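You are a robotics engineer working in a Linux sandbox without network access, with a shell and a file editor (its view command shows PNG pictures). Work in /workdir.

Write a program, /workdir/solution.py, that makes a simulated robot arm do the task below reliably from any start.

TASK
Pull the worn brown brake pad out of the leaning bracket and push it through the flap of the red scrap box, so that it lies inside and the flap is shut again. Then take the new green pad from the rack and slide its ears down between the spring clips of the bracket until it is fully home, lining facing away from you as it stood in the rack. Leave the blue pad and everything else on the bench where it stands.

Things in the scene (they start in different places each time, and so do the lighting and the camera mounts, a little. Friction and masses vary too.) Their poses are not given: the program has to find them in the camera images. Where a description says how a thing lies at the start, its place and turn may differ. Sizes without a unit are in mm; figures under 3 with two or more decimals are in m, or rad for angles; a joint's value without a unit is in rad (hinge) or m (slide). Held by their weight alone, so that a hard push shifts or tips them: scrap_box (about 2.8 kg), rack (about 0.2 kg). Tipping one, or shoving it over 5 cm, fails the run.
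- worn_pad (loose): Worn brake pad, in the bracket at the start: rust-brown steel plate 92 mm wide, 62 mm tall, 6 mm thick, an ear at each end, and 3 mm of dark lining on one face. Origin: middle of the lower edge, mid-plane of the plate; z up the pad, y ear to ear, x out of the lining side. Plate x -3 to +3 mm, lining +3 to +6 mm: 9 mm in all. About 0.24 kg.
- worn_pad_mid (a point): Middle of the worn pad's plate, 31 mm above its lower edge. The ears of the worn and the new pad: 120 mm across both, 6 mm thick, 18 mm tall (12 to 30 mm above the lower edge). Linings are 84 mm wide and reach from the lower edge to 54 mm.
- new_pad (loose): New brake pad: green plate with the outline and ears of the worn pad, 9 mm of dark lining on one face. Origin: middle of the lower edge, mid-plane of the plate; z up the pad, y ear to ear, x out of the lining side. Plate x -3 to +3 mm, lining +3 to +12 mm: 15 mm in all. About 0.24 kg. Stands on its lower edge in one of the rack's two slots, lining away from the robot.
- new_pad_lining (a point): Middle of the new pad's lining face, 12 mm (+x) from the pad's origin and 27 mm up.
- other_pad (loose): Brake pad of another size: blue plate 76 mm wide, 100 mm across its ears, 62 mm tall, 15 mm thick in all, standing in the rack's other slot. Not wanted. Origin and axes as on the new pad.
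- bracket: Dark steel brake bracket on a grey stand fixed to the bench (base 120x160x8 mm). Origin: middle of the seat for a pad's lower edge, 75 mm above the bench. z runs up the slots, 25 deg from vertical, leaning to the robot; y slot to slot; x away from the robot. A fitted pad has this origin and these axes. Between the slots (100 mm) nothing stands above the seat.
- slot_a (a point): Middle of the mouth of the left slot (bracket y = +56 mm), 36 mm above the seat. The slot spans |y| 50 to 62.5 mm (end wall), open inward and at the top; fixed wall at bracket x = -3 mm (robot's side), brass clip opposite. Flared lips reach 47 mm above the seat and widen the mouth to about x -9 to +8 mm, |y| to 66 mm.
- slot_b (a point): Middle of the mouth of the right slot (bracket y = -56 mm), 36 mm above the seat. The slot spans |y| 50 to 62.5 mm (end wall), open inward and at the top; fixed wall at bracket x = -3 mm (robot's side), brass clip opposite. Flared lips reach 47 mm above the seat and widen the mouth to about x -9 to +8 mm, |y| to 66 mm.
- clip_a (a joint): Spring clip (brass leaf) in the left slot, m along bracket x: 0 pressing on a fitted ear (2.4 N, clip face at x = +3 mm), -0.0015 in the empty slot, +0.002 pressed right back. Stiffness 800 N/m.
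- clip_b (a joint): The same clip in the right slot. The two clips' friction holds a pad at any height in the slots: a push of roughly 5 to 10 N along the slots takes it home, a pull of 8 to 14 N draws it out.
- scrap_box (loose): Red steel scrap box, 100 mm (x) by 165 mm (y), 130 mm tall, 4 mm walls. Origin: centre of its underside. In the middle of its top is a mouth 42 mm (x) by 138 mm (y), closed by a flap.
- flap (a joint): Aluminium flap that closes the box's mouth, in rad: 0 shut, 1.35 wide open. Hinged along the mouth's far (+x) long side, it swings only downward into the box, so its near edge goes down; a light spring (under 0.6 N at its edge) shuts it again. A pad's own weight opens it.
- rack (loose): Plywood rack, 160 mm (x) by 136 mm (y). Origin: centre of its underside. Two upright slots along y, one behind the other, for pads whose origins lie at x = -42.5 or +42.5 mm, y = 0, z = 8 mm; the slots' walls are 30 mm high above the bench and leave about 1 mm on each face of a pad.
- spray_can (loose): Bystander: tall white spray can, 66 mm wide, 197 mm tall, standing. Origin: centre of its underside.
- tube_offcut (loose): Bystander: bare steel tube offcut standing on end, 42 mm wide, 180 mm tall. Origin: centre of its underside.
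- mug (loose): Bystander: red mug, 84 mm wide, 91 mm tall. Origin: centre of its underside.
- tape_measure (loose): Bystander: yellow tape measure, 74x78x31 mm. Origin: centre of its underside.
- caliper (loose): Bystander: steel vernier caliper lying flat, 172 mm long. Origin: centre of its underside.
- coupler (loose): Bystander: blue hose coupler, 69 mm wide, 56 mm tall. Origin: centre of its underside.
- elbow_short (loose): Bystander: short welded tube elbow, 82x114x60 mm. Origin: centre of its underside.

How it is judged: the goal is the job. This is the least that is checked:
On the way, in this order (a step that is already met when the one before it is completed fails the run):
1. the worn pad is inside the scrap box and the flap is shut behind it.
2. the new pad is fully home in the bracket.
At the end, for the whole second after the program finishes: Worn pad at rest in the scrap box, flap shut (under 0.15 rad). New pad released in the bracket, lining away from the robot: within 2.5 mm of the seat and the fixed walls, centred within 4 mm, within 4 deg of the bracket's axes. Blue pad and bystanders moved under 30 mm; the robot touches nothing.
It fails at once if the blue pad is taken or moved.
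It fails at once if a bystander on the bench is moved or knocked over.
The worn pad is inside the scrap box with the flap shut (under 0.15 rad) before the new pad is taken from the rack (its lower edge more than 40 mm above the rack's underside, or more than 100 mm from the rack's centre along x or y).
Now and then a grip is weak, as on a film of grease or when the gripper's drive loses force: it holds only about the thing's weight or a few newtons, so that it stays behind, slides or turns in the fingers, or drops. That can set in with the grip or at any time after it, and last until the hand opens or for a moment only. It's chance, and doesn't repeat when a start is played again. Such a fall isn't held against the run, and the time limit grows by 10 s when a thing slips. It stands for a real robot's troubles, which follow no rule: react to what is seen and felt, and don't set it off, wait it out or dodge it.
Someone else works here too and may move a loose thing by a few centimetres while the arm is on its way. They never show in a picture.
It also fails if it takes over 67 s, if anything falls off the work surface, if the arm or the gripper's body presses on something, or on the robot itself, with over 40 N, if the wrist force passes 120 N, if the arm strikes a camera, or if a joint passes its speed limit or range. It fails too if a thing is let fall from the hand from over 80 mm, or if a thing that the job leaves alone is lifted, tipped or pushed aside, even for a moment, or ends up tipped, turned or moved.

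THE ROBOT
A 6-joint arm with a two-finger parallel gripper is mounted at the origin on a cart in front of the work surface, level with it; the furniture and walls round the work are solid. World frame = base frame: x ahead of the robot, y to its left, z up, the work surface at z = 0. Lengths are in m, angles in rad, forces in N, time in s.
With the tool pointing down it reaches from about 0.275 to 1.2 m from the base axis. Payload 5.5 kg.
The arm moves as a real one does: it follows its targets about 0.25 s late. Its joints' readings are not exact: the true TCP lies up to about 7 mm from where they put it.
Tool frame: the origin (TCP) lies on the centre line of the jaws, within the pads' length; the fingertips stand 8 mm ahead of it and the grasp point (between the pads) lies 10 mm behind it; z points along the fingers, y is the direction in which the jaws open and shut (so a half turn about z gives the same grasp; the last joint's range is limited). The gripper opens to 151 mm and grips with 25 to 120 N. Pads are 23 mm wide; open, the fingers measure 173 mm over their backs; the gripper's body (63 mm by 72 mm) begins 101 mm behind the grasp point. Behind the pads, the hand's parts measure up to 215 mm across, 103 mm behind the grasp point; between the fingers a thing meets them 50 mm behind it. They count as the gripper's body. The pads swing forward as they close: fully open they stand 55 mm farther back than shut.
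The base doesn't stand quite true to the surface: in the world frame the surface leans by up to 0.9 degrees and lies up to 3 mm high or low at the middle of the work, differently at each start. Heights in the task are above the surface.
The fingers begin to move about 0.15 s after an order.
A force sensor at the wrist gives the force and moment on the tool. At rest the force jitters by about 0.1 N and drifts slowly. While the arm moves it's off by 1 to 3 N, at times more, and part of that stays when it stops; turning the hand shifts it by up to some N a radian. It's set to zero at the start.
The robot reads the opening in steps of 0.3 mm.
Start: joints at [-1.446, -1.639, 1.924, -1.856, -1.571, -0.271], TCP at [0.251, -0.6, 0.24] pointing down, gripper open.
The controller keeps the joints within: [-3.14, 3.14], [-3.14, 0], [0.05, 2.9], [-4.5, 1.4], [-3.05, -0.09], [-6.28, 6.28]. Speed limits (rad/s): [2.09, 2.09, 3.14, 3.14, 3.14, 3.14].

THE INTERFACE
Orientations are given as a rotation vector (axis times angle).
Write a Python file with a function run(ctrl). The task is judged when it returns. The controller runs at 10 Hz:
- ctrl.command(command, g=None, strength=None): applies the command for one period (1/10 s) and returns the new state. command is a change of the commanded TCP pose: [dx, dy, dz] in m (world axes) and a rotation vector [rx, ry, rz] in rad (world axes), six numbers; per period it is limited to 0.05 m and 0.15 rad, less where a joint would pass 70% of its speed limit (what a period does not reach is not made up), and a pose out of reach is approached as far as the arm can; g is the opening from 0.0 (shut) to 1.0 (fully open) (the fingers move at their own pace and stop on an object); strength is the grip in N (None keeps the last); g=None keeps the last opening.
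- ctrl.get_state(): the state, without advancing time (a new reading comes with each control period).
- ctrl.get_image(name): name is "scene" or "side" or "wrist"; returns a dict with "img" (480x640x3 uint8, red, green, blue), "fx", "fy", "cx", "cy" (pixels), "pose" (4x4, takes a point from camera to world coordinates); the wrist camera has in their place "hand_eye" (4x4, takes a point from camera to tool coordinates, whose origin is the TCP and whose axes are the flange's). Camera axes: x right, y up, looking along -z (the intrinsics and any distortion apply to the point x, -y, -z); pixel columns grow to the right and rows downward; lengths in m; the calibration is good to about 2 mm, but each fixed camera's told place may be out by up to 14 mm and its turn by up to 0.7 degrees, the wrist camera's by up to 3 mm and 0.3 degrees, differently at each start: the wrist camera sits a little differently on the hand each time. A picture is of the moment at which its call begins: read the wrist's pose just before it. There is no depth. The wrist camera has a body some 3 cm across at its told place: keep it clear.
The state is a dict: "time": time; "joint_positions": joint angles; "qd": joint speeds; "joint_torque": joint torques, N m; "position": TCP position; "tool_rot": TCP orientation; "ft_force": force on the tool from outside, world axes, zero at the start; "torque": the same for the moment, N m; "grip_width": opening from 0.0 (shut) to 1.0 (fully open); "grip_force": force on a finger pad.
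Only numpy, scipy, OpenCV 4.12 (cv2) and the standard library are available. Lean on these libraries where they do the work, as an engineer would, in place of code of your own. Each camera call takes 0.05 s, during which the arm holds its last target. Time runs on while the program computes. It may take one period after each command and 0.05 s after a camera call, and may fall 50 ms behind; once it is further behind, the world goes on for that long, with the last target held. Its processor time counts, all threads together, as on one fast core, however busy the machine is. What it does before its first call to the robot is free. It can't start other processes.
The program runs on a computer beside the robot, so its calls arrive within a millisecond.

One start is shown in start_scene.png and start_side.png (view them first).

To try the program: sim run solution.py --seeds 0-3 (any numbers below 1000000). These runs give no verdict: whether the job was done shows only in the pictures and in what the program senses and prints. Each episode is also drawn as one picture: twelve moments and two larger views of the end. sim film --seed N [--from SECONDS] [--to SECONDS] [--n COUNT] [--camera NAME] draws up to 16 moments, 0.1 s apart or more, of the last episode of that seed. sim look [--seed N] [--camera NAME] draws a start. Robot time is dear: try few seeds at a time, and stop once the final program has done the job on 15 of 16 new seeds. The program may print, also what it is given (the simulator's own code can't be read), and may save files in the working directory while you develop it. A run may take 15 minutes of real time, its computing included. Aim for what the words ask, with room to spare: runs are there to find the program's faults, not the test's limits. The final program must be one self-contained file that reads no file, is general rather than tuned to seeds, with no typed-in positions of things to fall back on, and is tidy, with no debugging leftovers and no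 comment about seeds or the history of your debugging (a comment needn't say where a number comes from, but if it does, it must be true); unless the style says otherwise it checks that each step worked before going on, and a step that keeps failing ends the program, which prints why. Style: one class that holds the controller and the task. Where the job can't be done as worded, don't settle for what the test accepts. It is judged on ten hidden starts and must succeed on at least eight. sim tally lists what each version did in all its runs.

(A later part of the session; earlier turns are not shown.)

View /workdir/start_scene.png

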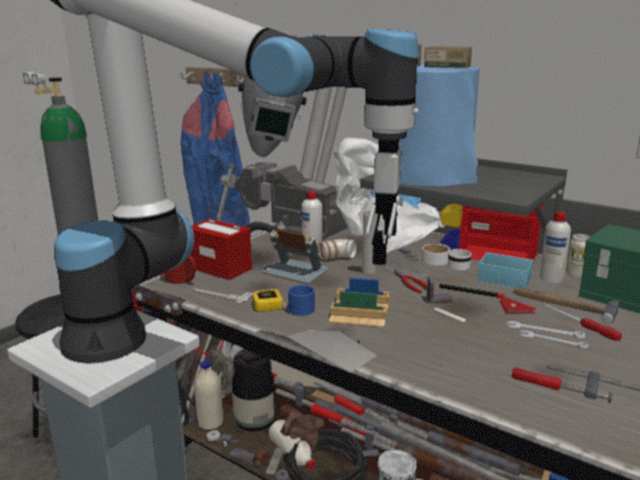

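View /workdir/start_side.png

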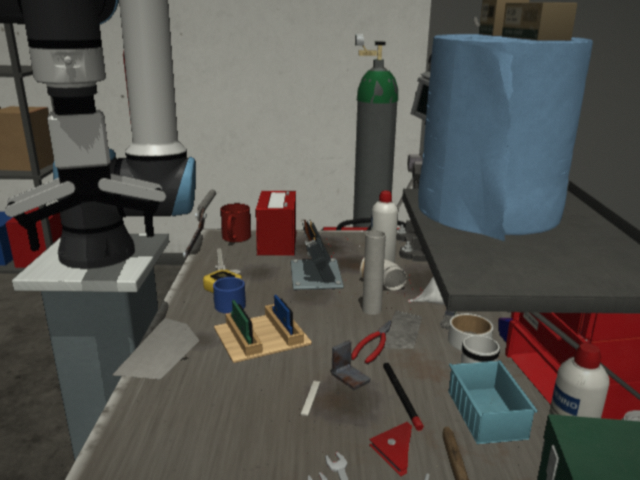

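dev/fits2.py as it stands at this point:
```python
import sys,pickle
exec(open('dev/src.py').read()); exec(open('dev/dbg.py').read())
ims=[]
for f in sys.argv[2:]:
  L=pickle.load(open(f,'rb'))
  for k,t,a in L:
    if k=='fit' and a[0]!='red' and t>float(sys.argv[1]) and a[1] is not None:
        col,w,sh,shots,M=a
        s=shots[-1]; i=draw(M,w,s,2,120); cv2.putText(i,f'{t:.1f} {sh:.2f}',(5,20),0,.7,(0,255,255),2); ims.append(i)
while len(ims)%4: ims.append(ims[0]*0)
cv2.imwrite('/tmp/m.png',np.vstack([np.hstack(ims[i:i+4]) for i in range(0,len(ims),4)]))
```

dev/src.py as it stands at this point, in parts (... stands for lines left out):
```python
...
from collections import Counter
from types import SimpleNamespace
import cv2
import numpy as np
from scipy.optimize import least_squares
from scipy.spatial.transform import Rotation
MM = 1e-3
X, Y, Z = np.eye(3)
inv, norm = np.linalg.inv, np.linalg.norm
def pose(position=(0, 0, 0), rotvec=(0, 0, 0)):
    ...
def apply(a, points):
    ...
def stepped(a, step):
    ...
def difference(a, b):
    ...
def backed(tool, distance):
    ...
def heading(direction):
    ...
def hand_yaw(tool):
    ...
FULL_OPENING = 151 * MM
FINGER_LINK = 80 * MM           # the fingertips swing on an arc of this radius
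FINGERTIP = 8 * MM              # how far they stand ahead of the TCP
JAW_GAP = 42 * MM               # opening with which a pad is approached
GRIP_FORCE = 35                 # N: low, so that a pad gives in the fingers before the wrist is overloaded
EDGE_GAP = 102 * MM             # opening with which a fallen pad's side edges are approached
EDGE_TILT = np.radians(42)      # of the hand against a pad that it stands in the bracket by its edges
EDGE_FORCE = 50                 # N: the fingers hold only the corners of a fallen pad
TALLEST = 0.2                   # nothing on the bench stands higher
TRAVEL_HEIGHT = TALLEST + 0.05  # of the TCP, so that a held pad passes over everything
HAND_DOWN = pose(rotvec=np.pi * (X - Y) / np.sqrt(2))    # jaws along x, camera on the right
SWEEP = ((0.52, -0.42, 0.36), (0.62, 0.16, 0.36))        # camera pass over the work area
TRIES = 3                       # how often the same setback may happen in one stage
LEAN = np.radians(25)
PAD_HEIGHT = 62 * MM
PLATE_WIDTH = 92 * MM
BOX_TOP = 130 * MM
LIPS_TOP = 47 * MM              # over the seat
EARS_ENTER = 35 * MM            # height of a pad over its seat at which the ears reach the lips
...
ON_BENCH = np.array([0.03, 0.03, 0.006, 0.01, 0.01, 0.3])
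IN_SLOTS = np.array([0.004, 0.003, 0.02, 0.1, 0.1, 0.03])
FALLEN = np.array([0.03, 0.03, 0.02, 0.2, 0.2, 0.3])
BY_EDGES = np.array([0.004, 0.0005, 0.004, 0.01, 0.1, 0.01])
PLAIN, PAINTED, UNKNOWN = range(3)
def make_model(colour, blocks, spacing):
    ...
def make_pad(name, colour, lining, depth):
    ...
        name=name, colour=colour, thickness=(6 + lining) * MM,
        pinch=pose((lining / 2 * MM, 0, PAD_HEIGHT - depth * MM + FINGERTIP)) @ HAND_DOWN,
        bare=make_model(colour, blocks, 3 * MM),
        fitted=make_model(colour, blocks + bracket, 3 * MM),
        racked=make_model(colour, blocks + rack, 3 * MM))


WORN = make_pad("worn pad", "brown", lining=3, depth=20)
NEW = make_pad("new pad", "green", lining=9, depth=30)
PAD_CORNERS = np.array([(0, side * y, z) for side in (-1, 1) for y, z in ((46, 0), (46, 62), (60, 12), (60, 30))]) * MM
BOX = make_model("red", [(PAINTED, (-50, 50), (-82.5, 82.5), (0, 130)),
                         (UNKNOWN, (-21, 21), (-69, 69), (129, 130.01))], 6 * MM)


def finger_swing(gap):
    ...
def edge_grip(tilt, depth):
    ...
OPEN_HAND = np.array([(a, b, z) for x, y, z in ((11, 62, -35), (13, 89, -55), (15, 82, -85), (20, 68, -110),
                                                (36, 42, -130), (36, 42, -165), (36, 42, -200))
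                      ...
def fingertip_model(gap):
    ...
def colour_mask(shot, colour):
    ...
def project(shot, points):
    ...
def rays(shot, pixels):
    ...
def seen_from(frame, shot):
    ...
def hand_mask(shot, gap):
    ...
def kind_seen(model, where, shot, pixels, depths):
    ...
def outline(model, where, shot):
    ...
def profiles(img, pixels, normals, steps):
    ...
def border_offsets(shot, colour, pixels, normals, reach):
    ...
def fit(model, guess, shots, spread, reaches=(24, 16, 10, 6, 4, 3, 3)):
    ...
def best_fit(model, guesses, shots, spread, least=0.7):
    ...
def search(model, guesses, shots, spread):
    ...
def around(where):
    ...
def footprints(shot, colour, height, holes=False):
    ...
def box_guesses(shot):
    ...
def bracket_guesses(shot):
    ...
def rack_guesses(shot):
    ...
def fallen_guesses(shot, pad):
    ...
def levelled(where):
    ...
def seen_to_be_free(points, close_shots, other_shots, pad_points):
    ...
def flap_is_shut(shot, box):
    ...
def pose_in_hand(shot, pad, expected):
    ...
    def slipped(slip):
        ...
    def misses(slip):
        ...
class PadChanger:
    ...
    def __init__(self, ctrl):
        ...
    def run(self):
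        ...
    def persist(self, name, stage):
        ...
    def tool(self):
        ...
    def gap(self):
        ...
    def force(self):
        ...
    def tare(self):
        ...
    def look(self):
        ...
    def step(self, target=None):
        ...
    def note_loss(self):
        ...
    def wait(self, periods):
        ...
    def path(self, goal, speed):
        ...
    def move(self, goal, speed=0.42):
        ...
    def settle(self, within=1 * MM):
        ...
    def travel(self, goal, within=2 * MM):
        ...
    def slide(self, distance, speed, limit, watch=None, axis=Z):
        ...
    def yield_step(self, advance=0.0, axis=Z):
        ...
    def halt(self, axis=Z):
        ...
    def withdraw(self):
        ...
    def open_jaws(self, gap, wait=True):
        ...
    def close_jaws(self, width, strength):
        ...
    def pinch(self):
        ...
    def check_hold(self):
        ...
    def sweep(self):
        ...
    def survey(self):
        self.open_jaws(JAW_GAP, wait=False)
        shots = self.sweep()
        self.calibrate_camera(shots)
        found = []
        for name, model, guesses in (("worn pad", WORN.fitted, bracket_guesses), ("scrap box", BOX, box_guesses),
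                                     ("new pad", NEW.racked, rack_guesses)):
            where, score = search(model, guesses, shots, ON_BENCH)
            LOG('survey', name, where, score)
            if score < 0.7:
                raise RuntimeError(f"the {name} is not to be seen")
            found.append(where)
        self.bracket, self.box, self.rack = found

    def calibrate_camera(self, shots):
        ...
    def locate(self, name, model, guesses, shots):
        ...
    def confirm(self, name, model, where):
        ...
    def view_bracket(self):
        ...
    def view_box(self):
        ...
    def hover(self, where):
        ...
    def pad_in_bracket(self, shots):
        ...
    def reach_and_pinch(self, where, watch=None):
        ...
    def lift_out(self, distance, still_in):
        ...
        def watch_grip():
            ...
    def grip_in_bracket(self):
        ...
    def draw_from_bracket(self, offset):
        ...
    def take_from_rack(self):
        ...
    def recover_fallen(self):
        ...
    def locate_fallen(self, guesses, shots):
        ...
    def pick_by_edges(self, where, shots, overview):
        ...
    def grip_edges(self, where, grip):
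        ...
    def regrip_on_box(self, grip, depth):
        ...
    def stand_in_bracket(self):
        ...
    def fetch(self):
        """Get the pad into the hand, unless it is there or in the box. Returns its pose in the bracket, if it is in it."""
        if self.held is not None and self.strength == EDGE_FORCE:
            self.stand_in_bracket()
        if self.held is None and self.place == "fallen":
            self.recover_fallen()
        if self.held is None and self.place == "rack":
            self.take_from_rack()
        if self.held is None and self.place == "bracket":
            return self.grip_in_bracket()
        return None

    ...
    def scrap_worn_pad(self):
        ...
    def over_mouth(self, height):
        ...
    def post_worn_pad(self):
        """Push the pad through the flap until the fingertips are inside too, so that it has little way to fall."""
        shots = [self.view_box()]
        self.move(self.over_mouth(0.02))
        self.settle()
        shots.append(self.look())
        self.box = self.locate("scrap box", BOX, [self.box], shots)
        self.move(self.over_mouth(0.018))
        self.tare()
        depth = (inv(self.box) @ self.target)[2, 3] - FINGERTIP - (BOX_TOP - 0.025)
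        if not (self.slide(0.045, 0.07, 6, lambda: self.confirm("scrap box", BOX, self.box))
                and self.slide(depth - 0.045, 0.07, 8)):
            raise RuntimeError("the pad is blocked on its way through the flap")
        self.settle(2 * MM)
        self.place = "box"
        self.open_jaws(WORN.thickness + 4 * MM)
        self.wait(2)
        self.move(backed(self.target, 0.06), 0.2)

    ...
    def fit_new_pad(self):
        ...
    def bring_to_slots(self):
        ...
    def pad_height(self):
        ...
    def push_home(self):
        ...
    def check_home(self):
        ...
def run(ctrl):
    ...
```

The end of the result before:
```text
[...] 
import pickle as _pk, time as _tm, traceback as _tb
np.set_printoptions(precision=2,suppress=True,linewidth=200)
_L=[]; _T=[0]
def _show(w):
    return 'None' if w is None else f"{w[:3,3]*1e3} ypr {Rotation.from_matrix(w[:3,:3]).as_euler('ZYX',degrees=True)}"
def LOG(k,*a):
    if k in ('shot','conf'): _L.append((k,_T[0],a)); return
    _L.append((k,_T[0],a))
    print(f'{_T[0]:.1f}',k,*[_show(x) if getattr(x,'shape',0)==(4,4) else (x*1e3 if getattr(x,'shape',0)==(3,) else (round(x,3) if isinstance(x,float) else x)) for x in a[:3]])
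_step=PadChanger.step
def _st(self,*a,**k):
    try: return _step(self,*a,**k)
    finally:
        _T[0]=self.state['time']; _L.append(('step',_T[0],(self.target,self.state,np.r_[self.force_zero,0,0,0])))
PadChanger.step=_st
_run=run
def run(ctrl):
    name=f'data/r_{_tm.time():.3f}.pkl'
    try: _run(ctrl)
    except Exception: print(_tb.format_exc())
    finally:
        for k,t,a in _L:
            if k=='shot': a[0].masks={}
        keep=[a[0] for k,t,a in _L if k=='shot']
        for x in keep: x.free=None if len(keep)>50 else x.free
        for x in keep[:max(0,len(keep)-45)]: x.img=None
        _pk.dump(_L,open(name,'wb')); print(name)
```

```bash
cd /workdir; python3 - <<'E'
s=open('dev/src.py').read()
def r(a,b):
    global s
    assert s.count(a)==1,a
    s=s.replace(a,b)
r('(BOX_TOP - 0.025)','(BOX_TOP - 0.028)')
r('lining=3, depth=20','lining=3, depth=19')
r('WORN.thickness + 4 * MM','WORN.thickness + 3 * MM')
r('''            if score < 0.7:
                raise RuntimeError(f"the {name} is not to be seen")''','''            if score < 0.6:
                raise RuntimeError(f"the {name} is not to be seen")''')
r('"""Get the pad into the hand, unless it is there or in the box. Returns its pose in the bracket, if it is in it."""','"""Get the pad into the hand, unless it is there or in the box. Returns its pose in the bracket, or None."""')
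open('dev/src.py','w').write(s)
E
cat dev/src.py dev/wrap.py > dev/d.py; sim run dev/d.py --seeds 22-24 2>&1 | grep -v " fit \| survey\| cal "; cat dev/tr.py
```

```text
seed 22: ran (34.83 s, 0.23 s of it while the program computed)
  peaks (forces smoothed over 0.04 s; joint_speed as a share of its limit): {'wrist_N': 30.11, 'joint_speed': 0.57}
  printed:
    12.3 hold [1.12 2.29]
    26.1 hold [0.9  1.29]
    29.8 seat False -0.0
    30.7 seat2 -0.0
    Done: the worn pad is in the scrap box and the new pad is home.
    data/r_1799222606.351.pkl
seed 23: ran (33.94 s, 0.24 s of it while the program computed)
  peaks (forces smoothed over 0.04 s; joint_speed as a share of its limit): {'wrist_N': 49.52, 'joint_speed': 0.4}; upsets: ['scrap_box was moved 27 mm at 5.7 s']
  printed:
    11.1 hold [1.26 1.41]
    24.9 hold [3.04 1.42]
    28.9 seat False -0.002
    29.6 seat2 -0.002
    Done: the worn pad is in the scrap box and the new pad is home.
    data/r_1799222606.353.pkl
seed 24: ran (33.15 s, 0.35 s of it while the program computed)
  peaks (forces smoothed over 0.04 s; joint_speed as a share of its limit): {'wrist_N': 58.05, 'joint_speed': 0.38}; upsets: ['scrap_box was moved 35 mm at 6.0 s']
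  printed:
    10.5 hold [0.13 2.99]
    24.3 hold [-0.29  0.86]
    28.2 seat False -0.002
    28.9 seat2 -0.002
    Done: the worn pad is in the scrap box and the new pad is home.
    data/r_1799222606.348.pkl
seed 22 drawn, picture: /workdir/pics/film_67_22.png
seed 23 drawn, picture: /workdir/pics/film_67_23.png
seed 24 drawn, picture: /workdir/pics/film_67_24.png
3 run
import sys,pickle
exec(open('dev/vis.py').read()); exec(open('dev/dbg.py').read())
L=pickle.load(open(sys.argv[1],'rb')); t0,t1=float(sys.argv[2]),float(sys.argv[3]); ref=None
for k,t,a in L:
    if not t0<=t<=t1: continue
    if k=='step':
        tg,s,b=a; T=pose(s['position'],s['tool_rot'])
        if ref is None: ref=T
        R=T[:3,:3]
        print(f"{t:.2f} cmd",(inv(ref)@tg)[:3,3]*1e3,'pos',(inv(ref)@T)[:3,3]*1e3,'F',(s['ft_force']-b[:3])@R,'M',(s['torque']-b[3:])@R,f"w {s['grip_width']*151:.1f} gf {s['grip_force']:.0f}")
    elif k=='phase': print(a)
```

```bash
cd /workdir; for f in 351 353 348; do echo; python3 dev/tr.py data/r_1799222606.$f.pkl 12.5 17.5 | awk 'NR%2==0'; done
```

View /workdir/pics/film_67_24.png

```text

12.68 cmd [44.81  1.09 30.03] pos [ 7.7  -0.04  5.22] F [-1.91  0.05  1.86] M [ 0.02 -0.33 -0.  ] w 6.1 gf 36
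12.88 cmd [68.89  1.77 46.16] pos [37.43  0.48 25.4 ] F [0.2  1.19 3.62] M [ 0.03  0.11 -0.  ] w 6.1 gf 36
13.07 cmd [68.89  1.77 46.16] pos [59.73  1.55 40.53] F [1.16 0.71 3.93] M [0.01 0.18 0.01] w 6.1 gf 36
13.28 cmd [68.89  1.77 46.16] pos [66.71  1.9  45.08] F [0.25 0.6  2.71] M [0.02 0.04 0.  ] w 6.1 gf 36
13.47 cmd [68.89  1.77 46.16] pos [68.37  1.98 46.15] F [ 0.26 -0.05  2.86] M [ 0.02 -0.01 -0.01] w 6.1 gf 36
13.72 cmd [68.42  1.59 54.68] pos [68.59  1.88 47.24] F [-0.37  0.15 -0.48] M [ 0.02 -0.02 -0.01] w 6.1 gf 36
14.03 cmd [68.48  1.62 67.54] pos [68.41  1.81 56.91] F [0.21 0.43 0.15] M [ 0.02 -0.03  0.01] w 6.1 gf 36
14.32 cmd [68.54  1.64 80.4 ] pos [68.42  1.82 69.38] F [0.07 0.08 0.29] M [ 0.03 -0.04  0.02] w 6.1 gf 36
14.62 cmd [68.61  1.67 93.25] pos [68.52  1.84 82.19] F [ 0.68 -0.47  0.04] M [-0.06 -0.04  0.01] w 6.1 gf 36
14.88 cmd [ 68.67   1.69 105.82] pos [68.56  1.84 93.11] F [ 0.76  1.   -0.37] M [-0.1  -0.03  0.01] w 6.1 gf 36
15.07 cmd [ 68.73   1.72 118.39] pos [ 68.6    1.86 104.16] F [-0.52  0.61 -0.15] M [-0.16 -0.06  0.02] w 6.1 gf 36
15.28 cmd [ 68.79   1.74 130.97] pos [ 68.66   1.93 116.39] F [-0.12  0.43  0.32] M [-0.13 -0.01  0.01] w 6.1 gf 36
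15.47 cmd [ 68.82   1.75 137.25] pos [ 68.72   1.94 128.64] F [ 0.25  0.65 -0.45] M [-0.13 -0.02  0.01] w 6.1 gf 36
15.68 cmd [ 68.82   1.75 137.25] pos [ 68.73   2.04 135.27] F [ 0.8   0.98 -0.14] M [-0.15 -0.02  0.02] w 6.1 gf 36
15.88 cmd [ 68.82   1.75 137.25] pos [ 68.76   2.03 136.98] F [ 0.34  0.74 -0.72] M [-0.13 -0.02  0.02] w 6.1 gf 36
16.07 cmd [ 68.82   1.75 137.25] pos [ 68.78   1.91 137.25] F [ 0.39  0.94 -2.71] M [-0.24 -0.05  0.02] w 12.0 gf 0
16.27 cmd [ 68.79   1.74 130.58] pos [ 68.8    1.91 137.09] F [ 0.68  1.11 -1.68] M [-0.33 -0.01  0.01] w 12.0 gf 0
16.48 cmd [68.63  1.67 97.25] pos [ 68.65   2.12 128.54] F [ 0.49  2.45 -1.04] M [-0.44 -0.03  0.02] w 12.0 gf 0
16.68 cmd [68.53  1.64 77.25] pos [ 68.76   1.36 103.54] F [-0.33 -0.11 -2.39] M [ 0.03 -0.02  0.01] w 12.0 gf 0
16.88 cmd [68.58  1.61 32.57] pos [68.65  1.43 79.29] F [ 0.09 -0.35 -0.85] M [ 0.   -0.04 -0.  ] w 18.4 gf 0
17.07 cmd [50.98  0.84 12.65] pos [68.25  0.81 43.48] F [ 1.75 -0.47 -3.74] M [0.02 0.17 0.01] w 41.9 gf 0
17.27 cmd [-1.86 -1.47 -2.4 ] pos [45.97 -0.37 17.72] F [ 0.97  0.57 -3.05] M [0.02 0.06 0.  ] w 41.9 gf 0
17.48 cmd [-1.86 -1.47 -2.4 ] pos [13.18 -1.55  3.18] F [-0.75  0.31 -1.72] M [ 0.03 -0.24  0.01] w 41.9 gf 0

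12.74 cmd [ 0.04 -0.14 17.1 ] pos [0.   0.03 6.17] F [-0.14 -0.17  0.  ] M [ 0.01 -0.03 -0.  ] w 5.9 gf 36
13.04 cmd [ 0.05 -0.15 29.96] pos [-0.01 -0.01 18.85] F [-0.43  0.71 -0.07] M [-0.04 -0.04 -0.01] w 5.9 gf 36
13.34 cmd [ 0.06 -0.16 42.68] pos [ 0.02 -0.   31.69] F [ 0.16  0.11 -1.57] M [-0.11 -0.04 -0.  ] w 5.9 gf 36
13.54 cmd [ 0.07 -0.17 55.25] pos [ 0.02 -0.03 41.49] F [ 0.24 -0.63 -0.27] M [-0.12 -0.03 -0.  ] w 5.9 gf 36
13.74 cmd [ 0.08 -0.18 67.82] pos [ 0.05 -0.02 53.32] F [-0.33  0.49  0.62] M [-0.16 -0.04 -0.  ] w 5.9 gf 36
13.94 cmd [ 0.09 -0.19 80.39] pos [ 0.03 -0.04 65.69] F [ 0.36 -0.08 -0.04] M [-0.16 -0.04  0.01] w 5.9 gf 36
14.14 cmd [ 0.09 -0.19 80.39] pos [ 0.02  0.04 76.04] F [-0.45  0.49 -0.37] M [-0.14 -0.02 -0.01] w 5.9 gf 36
14.34 cmd [ 0.09 -0.19 80.39] pos [ 0.03  0.03 79.51] F [-0.35  0.63 -0.09] M [-0.15 -0.03 -0.01] w 5.9 gf 36
14.54 cmd [ 0.09 -0.19 80.39] pos [ 0.02  0.07 80.4 ] F [-0.23  1.56 -1.09] M [-0.47 -0.04 -0.01] w 11.2 gf 0
14.74 cmd [ 0.09 -0.19 80.39] pos [ 0.04 -0.06 80.43] F [-0.46  0.97 -1.95] M [-0.3  -0.08 -0.01] w 12.0 gf 0
14.94 cmd [ 0.07 -0.17 60.39] pos [-0.    0.16 78.09] F [ 0.09  0.66 -0.44] M [-0.42 -0.03 -0.  ] w 12.0 gf 0
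15.14 cmd [ 0.05 -0.14 27.06] pos [ 0.01 -0.03 60.23] F [-0.55  0.19 -1.96] M [-0.05 -0.04 -0.01] w 12.0 gf 0
15.34 cmd [ 0.12 -0.2   5.49] pos [ 0.14 -0.49 34.79] F [-0.6  -0.18 -2.12] M [ 0.   -0.03 -0.01] w 12.0 gf 0
15.54 cmd [  0.35  -0.4  -39.22] pos [ 0.25 -0.56  5.14] F [-1.15 -0.05 -1.92] M [-0.01 -0.03 -0.  ] w 34.4 gf 0
15.74 cmd [-52.42  -2.4  -54.48] pos [ -6.26  -1.44 -27.83] F [ 2.52  1.24 -3.23] M [-0.03  0.34  0.02] w 41.9 gf 0
15.94 cmd [-70.01  -3.07 -59.56] pos [-41.36  -2.89 -48.25] F [-2.33  0.16 -3.11] M [ 0.02 -0.24  0.01] w 41.9 gf 0
16.14 cmd [-70.01  -3.07 -59.56] pos [-62.68  -3.16 -56.85] F [-0.25 -0.9  -2.06] M [-0.01 -0.15 -0.  ] w 41.9 gf 0
16.34 cmd [-70.01  -3.07 -59.56] pos [-68.37  -3.12 -58.97] F [-0.19 -0.31 -1.59] M [-0.   -0.06  0.01] w 41.9 gf 0
16.59 cmd [-47.67  30.78 -58.73] pos [-66.79   1.28 -59.36] F [-1.1  -1.22 -1.28] M [ 0.22 -0.21  0.01] w 41.9 gf 0
16.79 cmd [ -2.99  98.48 -57.07] pos [-45.61  31.99 -59.24] F [-1.52 -3.26 -2.32] M [ 0.21 -0.19 -0.  ] w 41.9 gf 0
16.99 cmd [ 41.7  166.19 -55.42] pos [ -6.56  88.44 -58.97] F [-0.72 -0.65 -1.75] M [ 0.06 -0.07 -0.  ] w 41.9 gf 0
17.19 cmd [ 86.38 233.89 -53.76] pos [ 37.65 153.65 -57.92] F [ 1.25  0.46 -2.34] M [ 0.01 -0.03 -0.01] w 41.9 gf 0
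17.39 cmd [131.06 301.6  -52.1 ] pos [ 82.75 220.98 -56.26] F [-0.91 -0.99 -2.66] M [-0.01 -0.02  0.01] w 41.9 gf 0

12.75 cmd [ 0.06 -0.13 17.5 ] pos [0.   0.01 6.41] F [ 0.83  0.37 -0.21] M [-0.05  0.01 -0.01] w 6.1 gf 35
13.05 cmd [ 0.06 -0.13 30.21] pos [ 0.01  0.02 19.25] F [-0.05  0.53 -0.31] M [-0.11  0.01 -0.02] w 6.1 gf 35
13.25 cmd [ 0.07 -0.14 42.79] pos [ 0.03 -0.03 29.01] F [ 0.04  0.8  -0.67] M [-0.11 -0.   -0.  ] w 6.1 gf 35
13.45 cmd [ 0.07 -0.14 55.36] pos [ 0.04 -0.01 40.83] F [ 1.52 -0.03 -0.05] M [-0.15 -0.   -0.01] w 6.1 gf 35
13.65 cmd [ 0.07 -0.15 67.93] pos [ 0.02 -0.01 53.24] F [0.49 1.01 0.82] M [-0.14  0.   -0.  ] w 6.1 gf 35
13.85 cmd [ 0.07 -0.15 67.93] pos [-0.02  0.08 63.56] F [ 1.37  0.34 -1.03] M [-0.14 -0.   -0.01] w 6.1 gf 36
14.05 cmd [ 0.07 -0.15 67.93] pos [-0.01  0.07 67.06] F [ 0.4   0.82 -0.98] M [-0.13 -0.01 -0.01] w 6.1 gf 36
14.25 cmd [ 0.07 -0.15 67.93] pos [ 0.    0.08 67.89] F [ 0.03  1.46 -1.45] M [-0.39 -0.01 -0.01] w 11.5 gf 0
14.45 cmd [ 0.07 -0.15 67.93] pos [ 0.02 -0.04 67.96] F [-0.32  1.02 -2.4 ] M [-0.26 -0.05 -0.02] w 12.0 gf 0
14.65 cmd [ 0.07 -0.14 47.93] pos [-0.02  0.17 65.59] F [ 0.26  1.61 -0.07] M [-0.36  0.02  0.  ] w 12.0 gf 0
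14.85 cmd [ 0.06 -0.12 14.59] pos [ 0.06  0.08 47.8 ] F [-0.1   1.55 -1.22] M [-0.33 -0.01 -0.02] w 12.0 gf 0
15.05 cmd [-0.04 -0.15 -7.18] pos [ 0.21 -0.51 22.3 ] F [-0.03  0.91 -1.29] M [-0.    0.02 -0.02] w 12.0 gf 0
15.25 cmd [ -0.33  -0.23 -52.52] pos [ 0.11 -0.51 -7.57] F [ 0.78 -1.6  -2.34] M [0.01 0.   0.  ] w 34.4 gf 0
15.45 cmd [-52.55  -2.37 -67.18] pos [ -6.65  -1.36 -40.85] F [ 1.06 -0.34 -2.16] M [-0.02  0.39 -0.02] w 41.9 gf 0
15.65 cmd [-69.95  -3.09 -72.06] pos [-41.56  -2.9  -61.04] F [-0.93  0.17 -2.14] M [ 0.02 -0.2  -0.03] w 41.9 gf 0
15.85 cmd [-69.95  -3.09 -72.06] pos [-62.64  -3.21 -69.43] F [-0.55  0.33 -2.54] M [-0.   -0.12 -0.01] w 41.9 gf 0
16.05 cmd [-69.95  -3.09 -72.06] pos [-68.3   -3.15 -71.52] F [ 0.39  0.24 -1.86] M [ 0.01 -0.02 -0.01] w 41.9 gf 0
16.30 cmd [-35.93  16.65 -71.98] pos [-65.24  -0.55 -71.98] F [-1.37 -0.53 -1.39] M [ 0.14 -0.23 -0.  ] w 41.9 gf 0
16.50 cmd [ 32.1   56.14 -71.82] pos [-33.8   16.92 -72.01] F [-0.08 -1.66 -3.53] M [ 0.14 -0.21 -0.  ] w 41.9 gf 0
16.70 cmd [100.14  95.63 -71.67] pos [ 24.09  48.93 -72.17] F [-1.55  0.76 -2.78] M [ 0.05 -0.04  0.  ] w 41.9 gf 0
16.90 cmd [156.84 128.53 -71.53] pos [ 89.41  86.13 -71.99] F [ 3.34 -0.21 -0.61] M [-0.09  0.11 -0.02] w 41.9 gf 0
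17.10 cmd [168.38 135.17 -39.65] pos [141.19 117.   -70.78] F [ 1.11  2.18 -2.93] M [-0.26  0.23 -0.  ] w 41.9 gf 0
17.30 cmd [168.38 135.17 -39.65] pos [161.85 130.52 -51.54] F [ 0.16  1.49 -0.46] M [-0.1   0.08 -0.01] w 41.9 gf 0
17.50 cmd [168.38 135.17 -39.65] pos [166.88 134.2  -42.45] F [ 0.19  0.49 -1.58] M [-0.02  0.02 -0.01] w 41.9 gf 0
```

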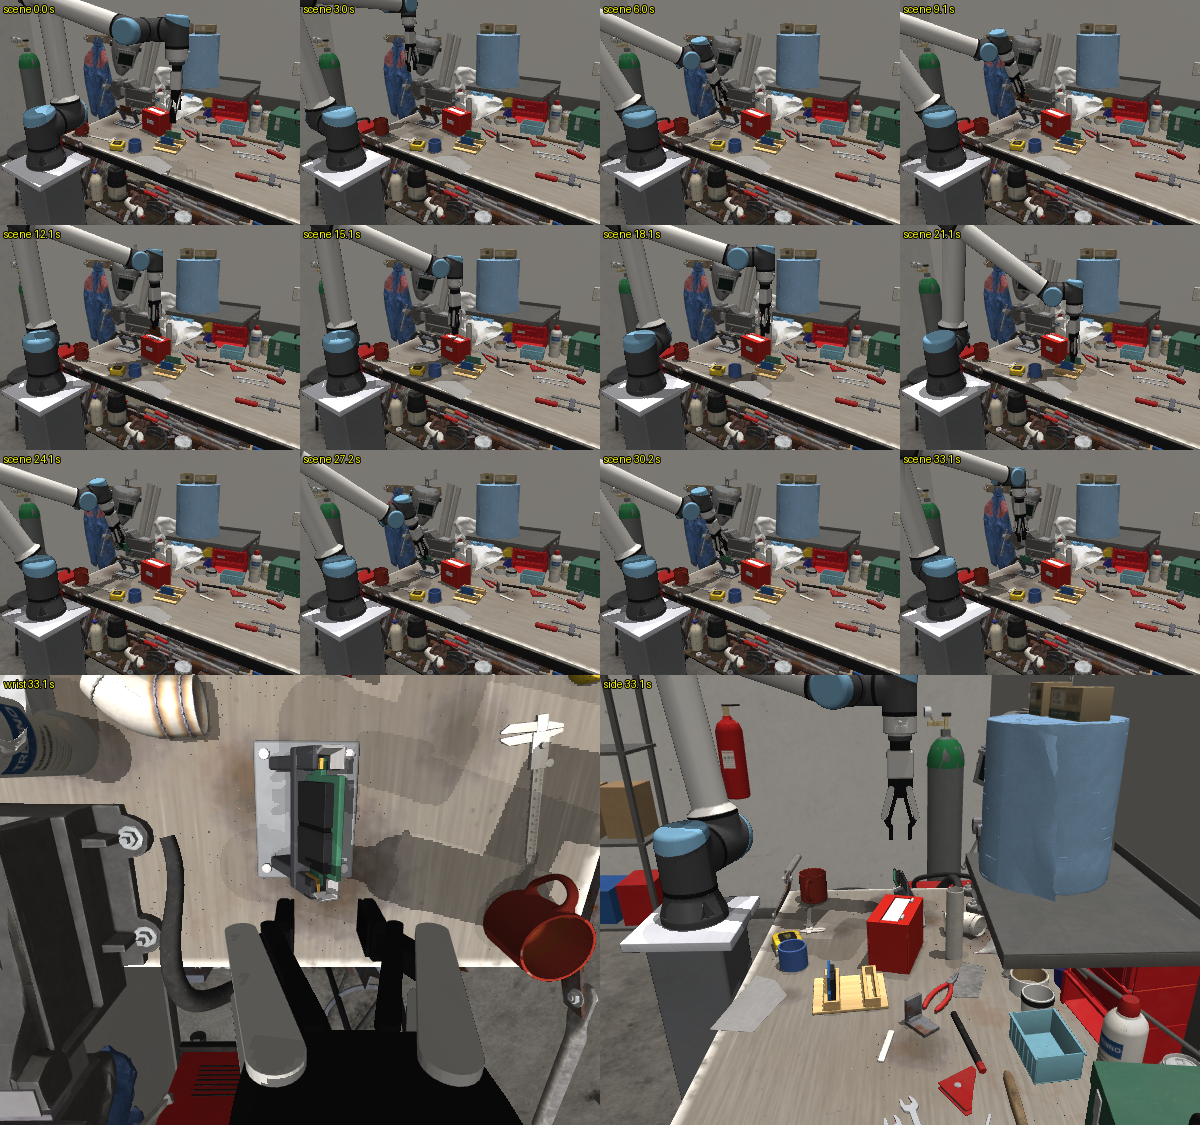

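```bash
cd /workdir; grep -v "^ *LOG(" dev/src.py > solution.py; python3 -m py_compile solution.py && echo ok; grep -n "LOG\|seed\|debug" solution.py; awk 'length>120{print FILENAME": "FNR}' solution.py; python3 -m pyflakes solution.py 2>&1 | head; sim run solution.py --seeds 100-103
```

```text
ok
seed 100: ran (33.58 s, 0.28 s of it while the program computed)
  peaks (forces smoothed over 0.04 s; joint_speed as a share of its limit): {'wrist_N': 41.69, 'joint_speed': 0.43}
  printed:
    Done: the worn pad is in the scrap box and the new pad is home.
seed 101: ran (34.83 s, 0.23 s of it while the program computed)
  peaks (forces smoothed over 0.04 s; joint_speed as a share of its limit): {'wrist_N': 30.86, 'joint_speed': 0.45}
  printed:
    Done: the worn pad is in the scrap box and the new pad is home.
seed 102: ran (36.75 s, 0.45 s of it while the program computed)
  peaks (forces smoothed over 0.04 s; joint_speed as a share of its limit): {'wrist_N': 54.79, 'joint_speed': 0.45}; upsets: ['scrap_box was moved 26 mm at 11.0 s']
  printed:
    11.9 s, trying to scrap the worn pad: the scrap box is not where it was.
    Done: the worn pad is in the scrap box and the new pad is home.
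seed 103: ran (7.65 s, 0.25 s of it while the program computed)
  peaks (forces smoothed over 0.04 s; joint_speed as a share of its limit): {'wrist_N': 2.18, 'joint_speed': 0.35}
  printed:
    6.0 s, trying to scrap the worn pad: the worn pad is not where it was.
    6.2 s, trying to scrap the worn pad: the worn pad is not where it was.
    6.3 s, trying to scrap the worn pad: the worn pad is not where it was.
    Giving up: could not scrap the worn pad: the worn pad is not where it was, 3 times.
seed 100 drawn, picture: /workdir/pics/film_71_100.png
seed 101 drawn, picture: /workdir/pics/film_71_101.png
seed 102 drawn, picture: /workdir/pics/film_71_102.png
seed 103 drawn, picture: /workdir/pics/film_71_103.png
4 run
```

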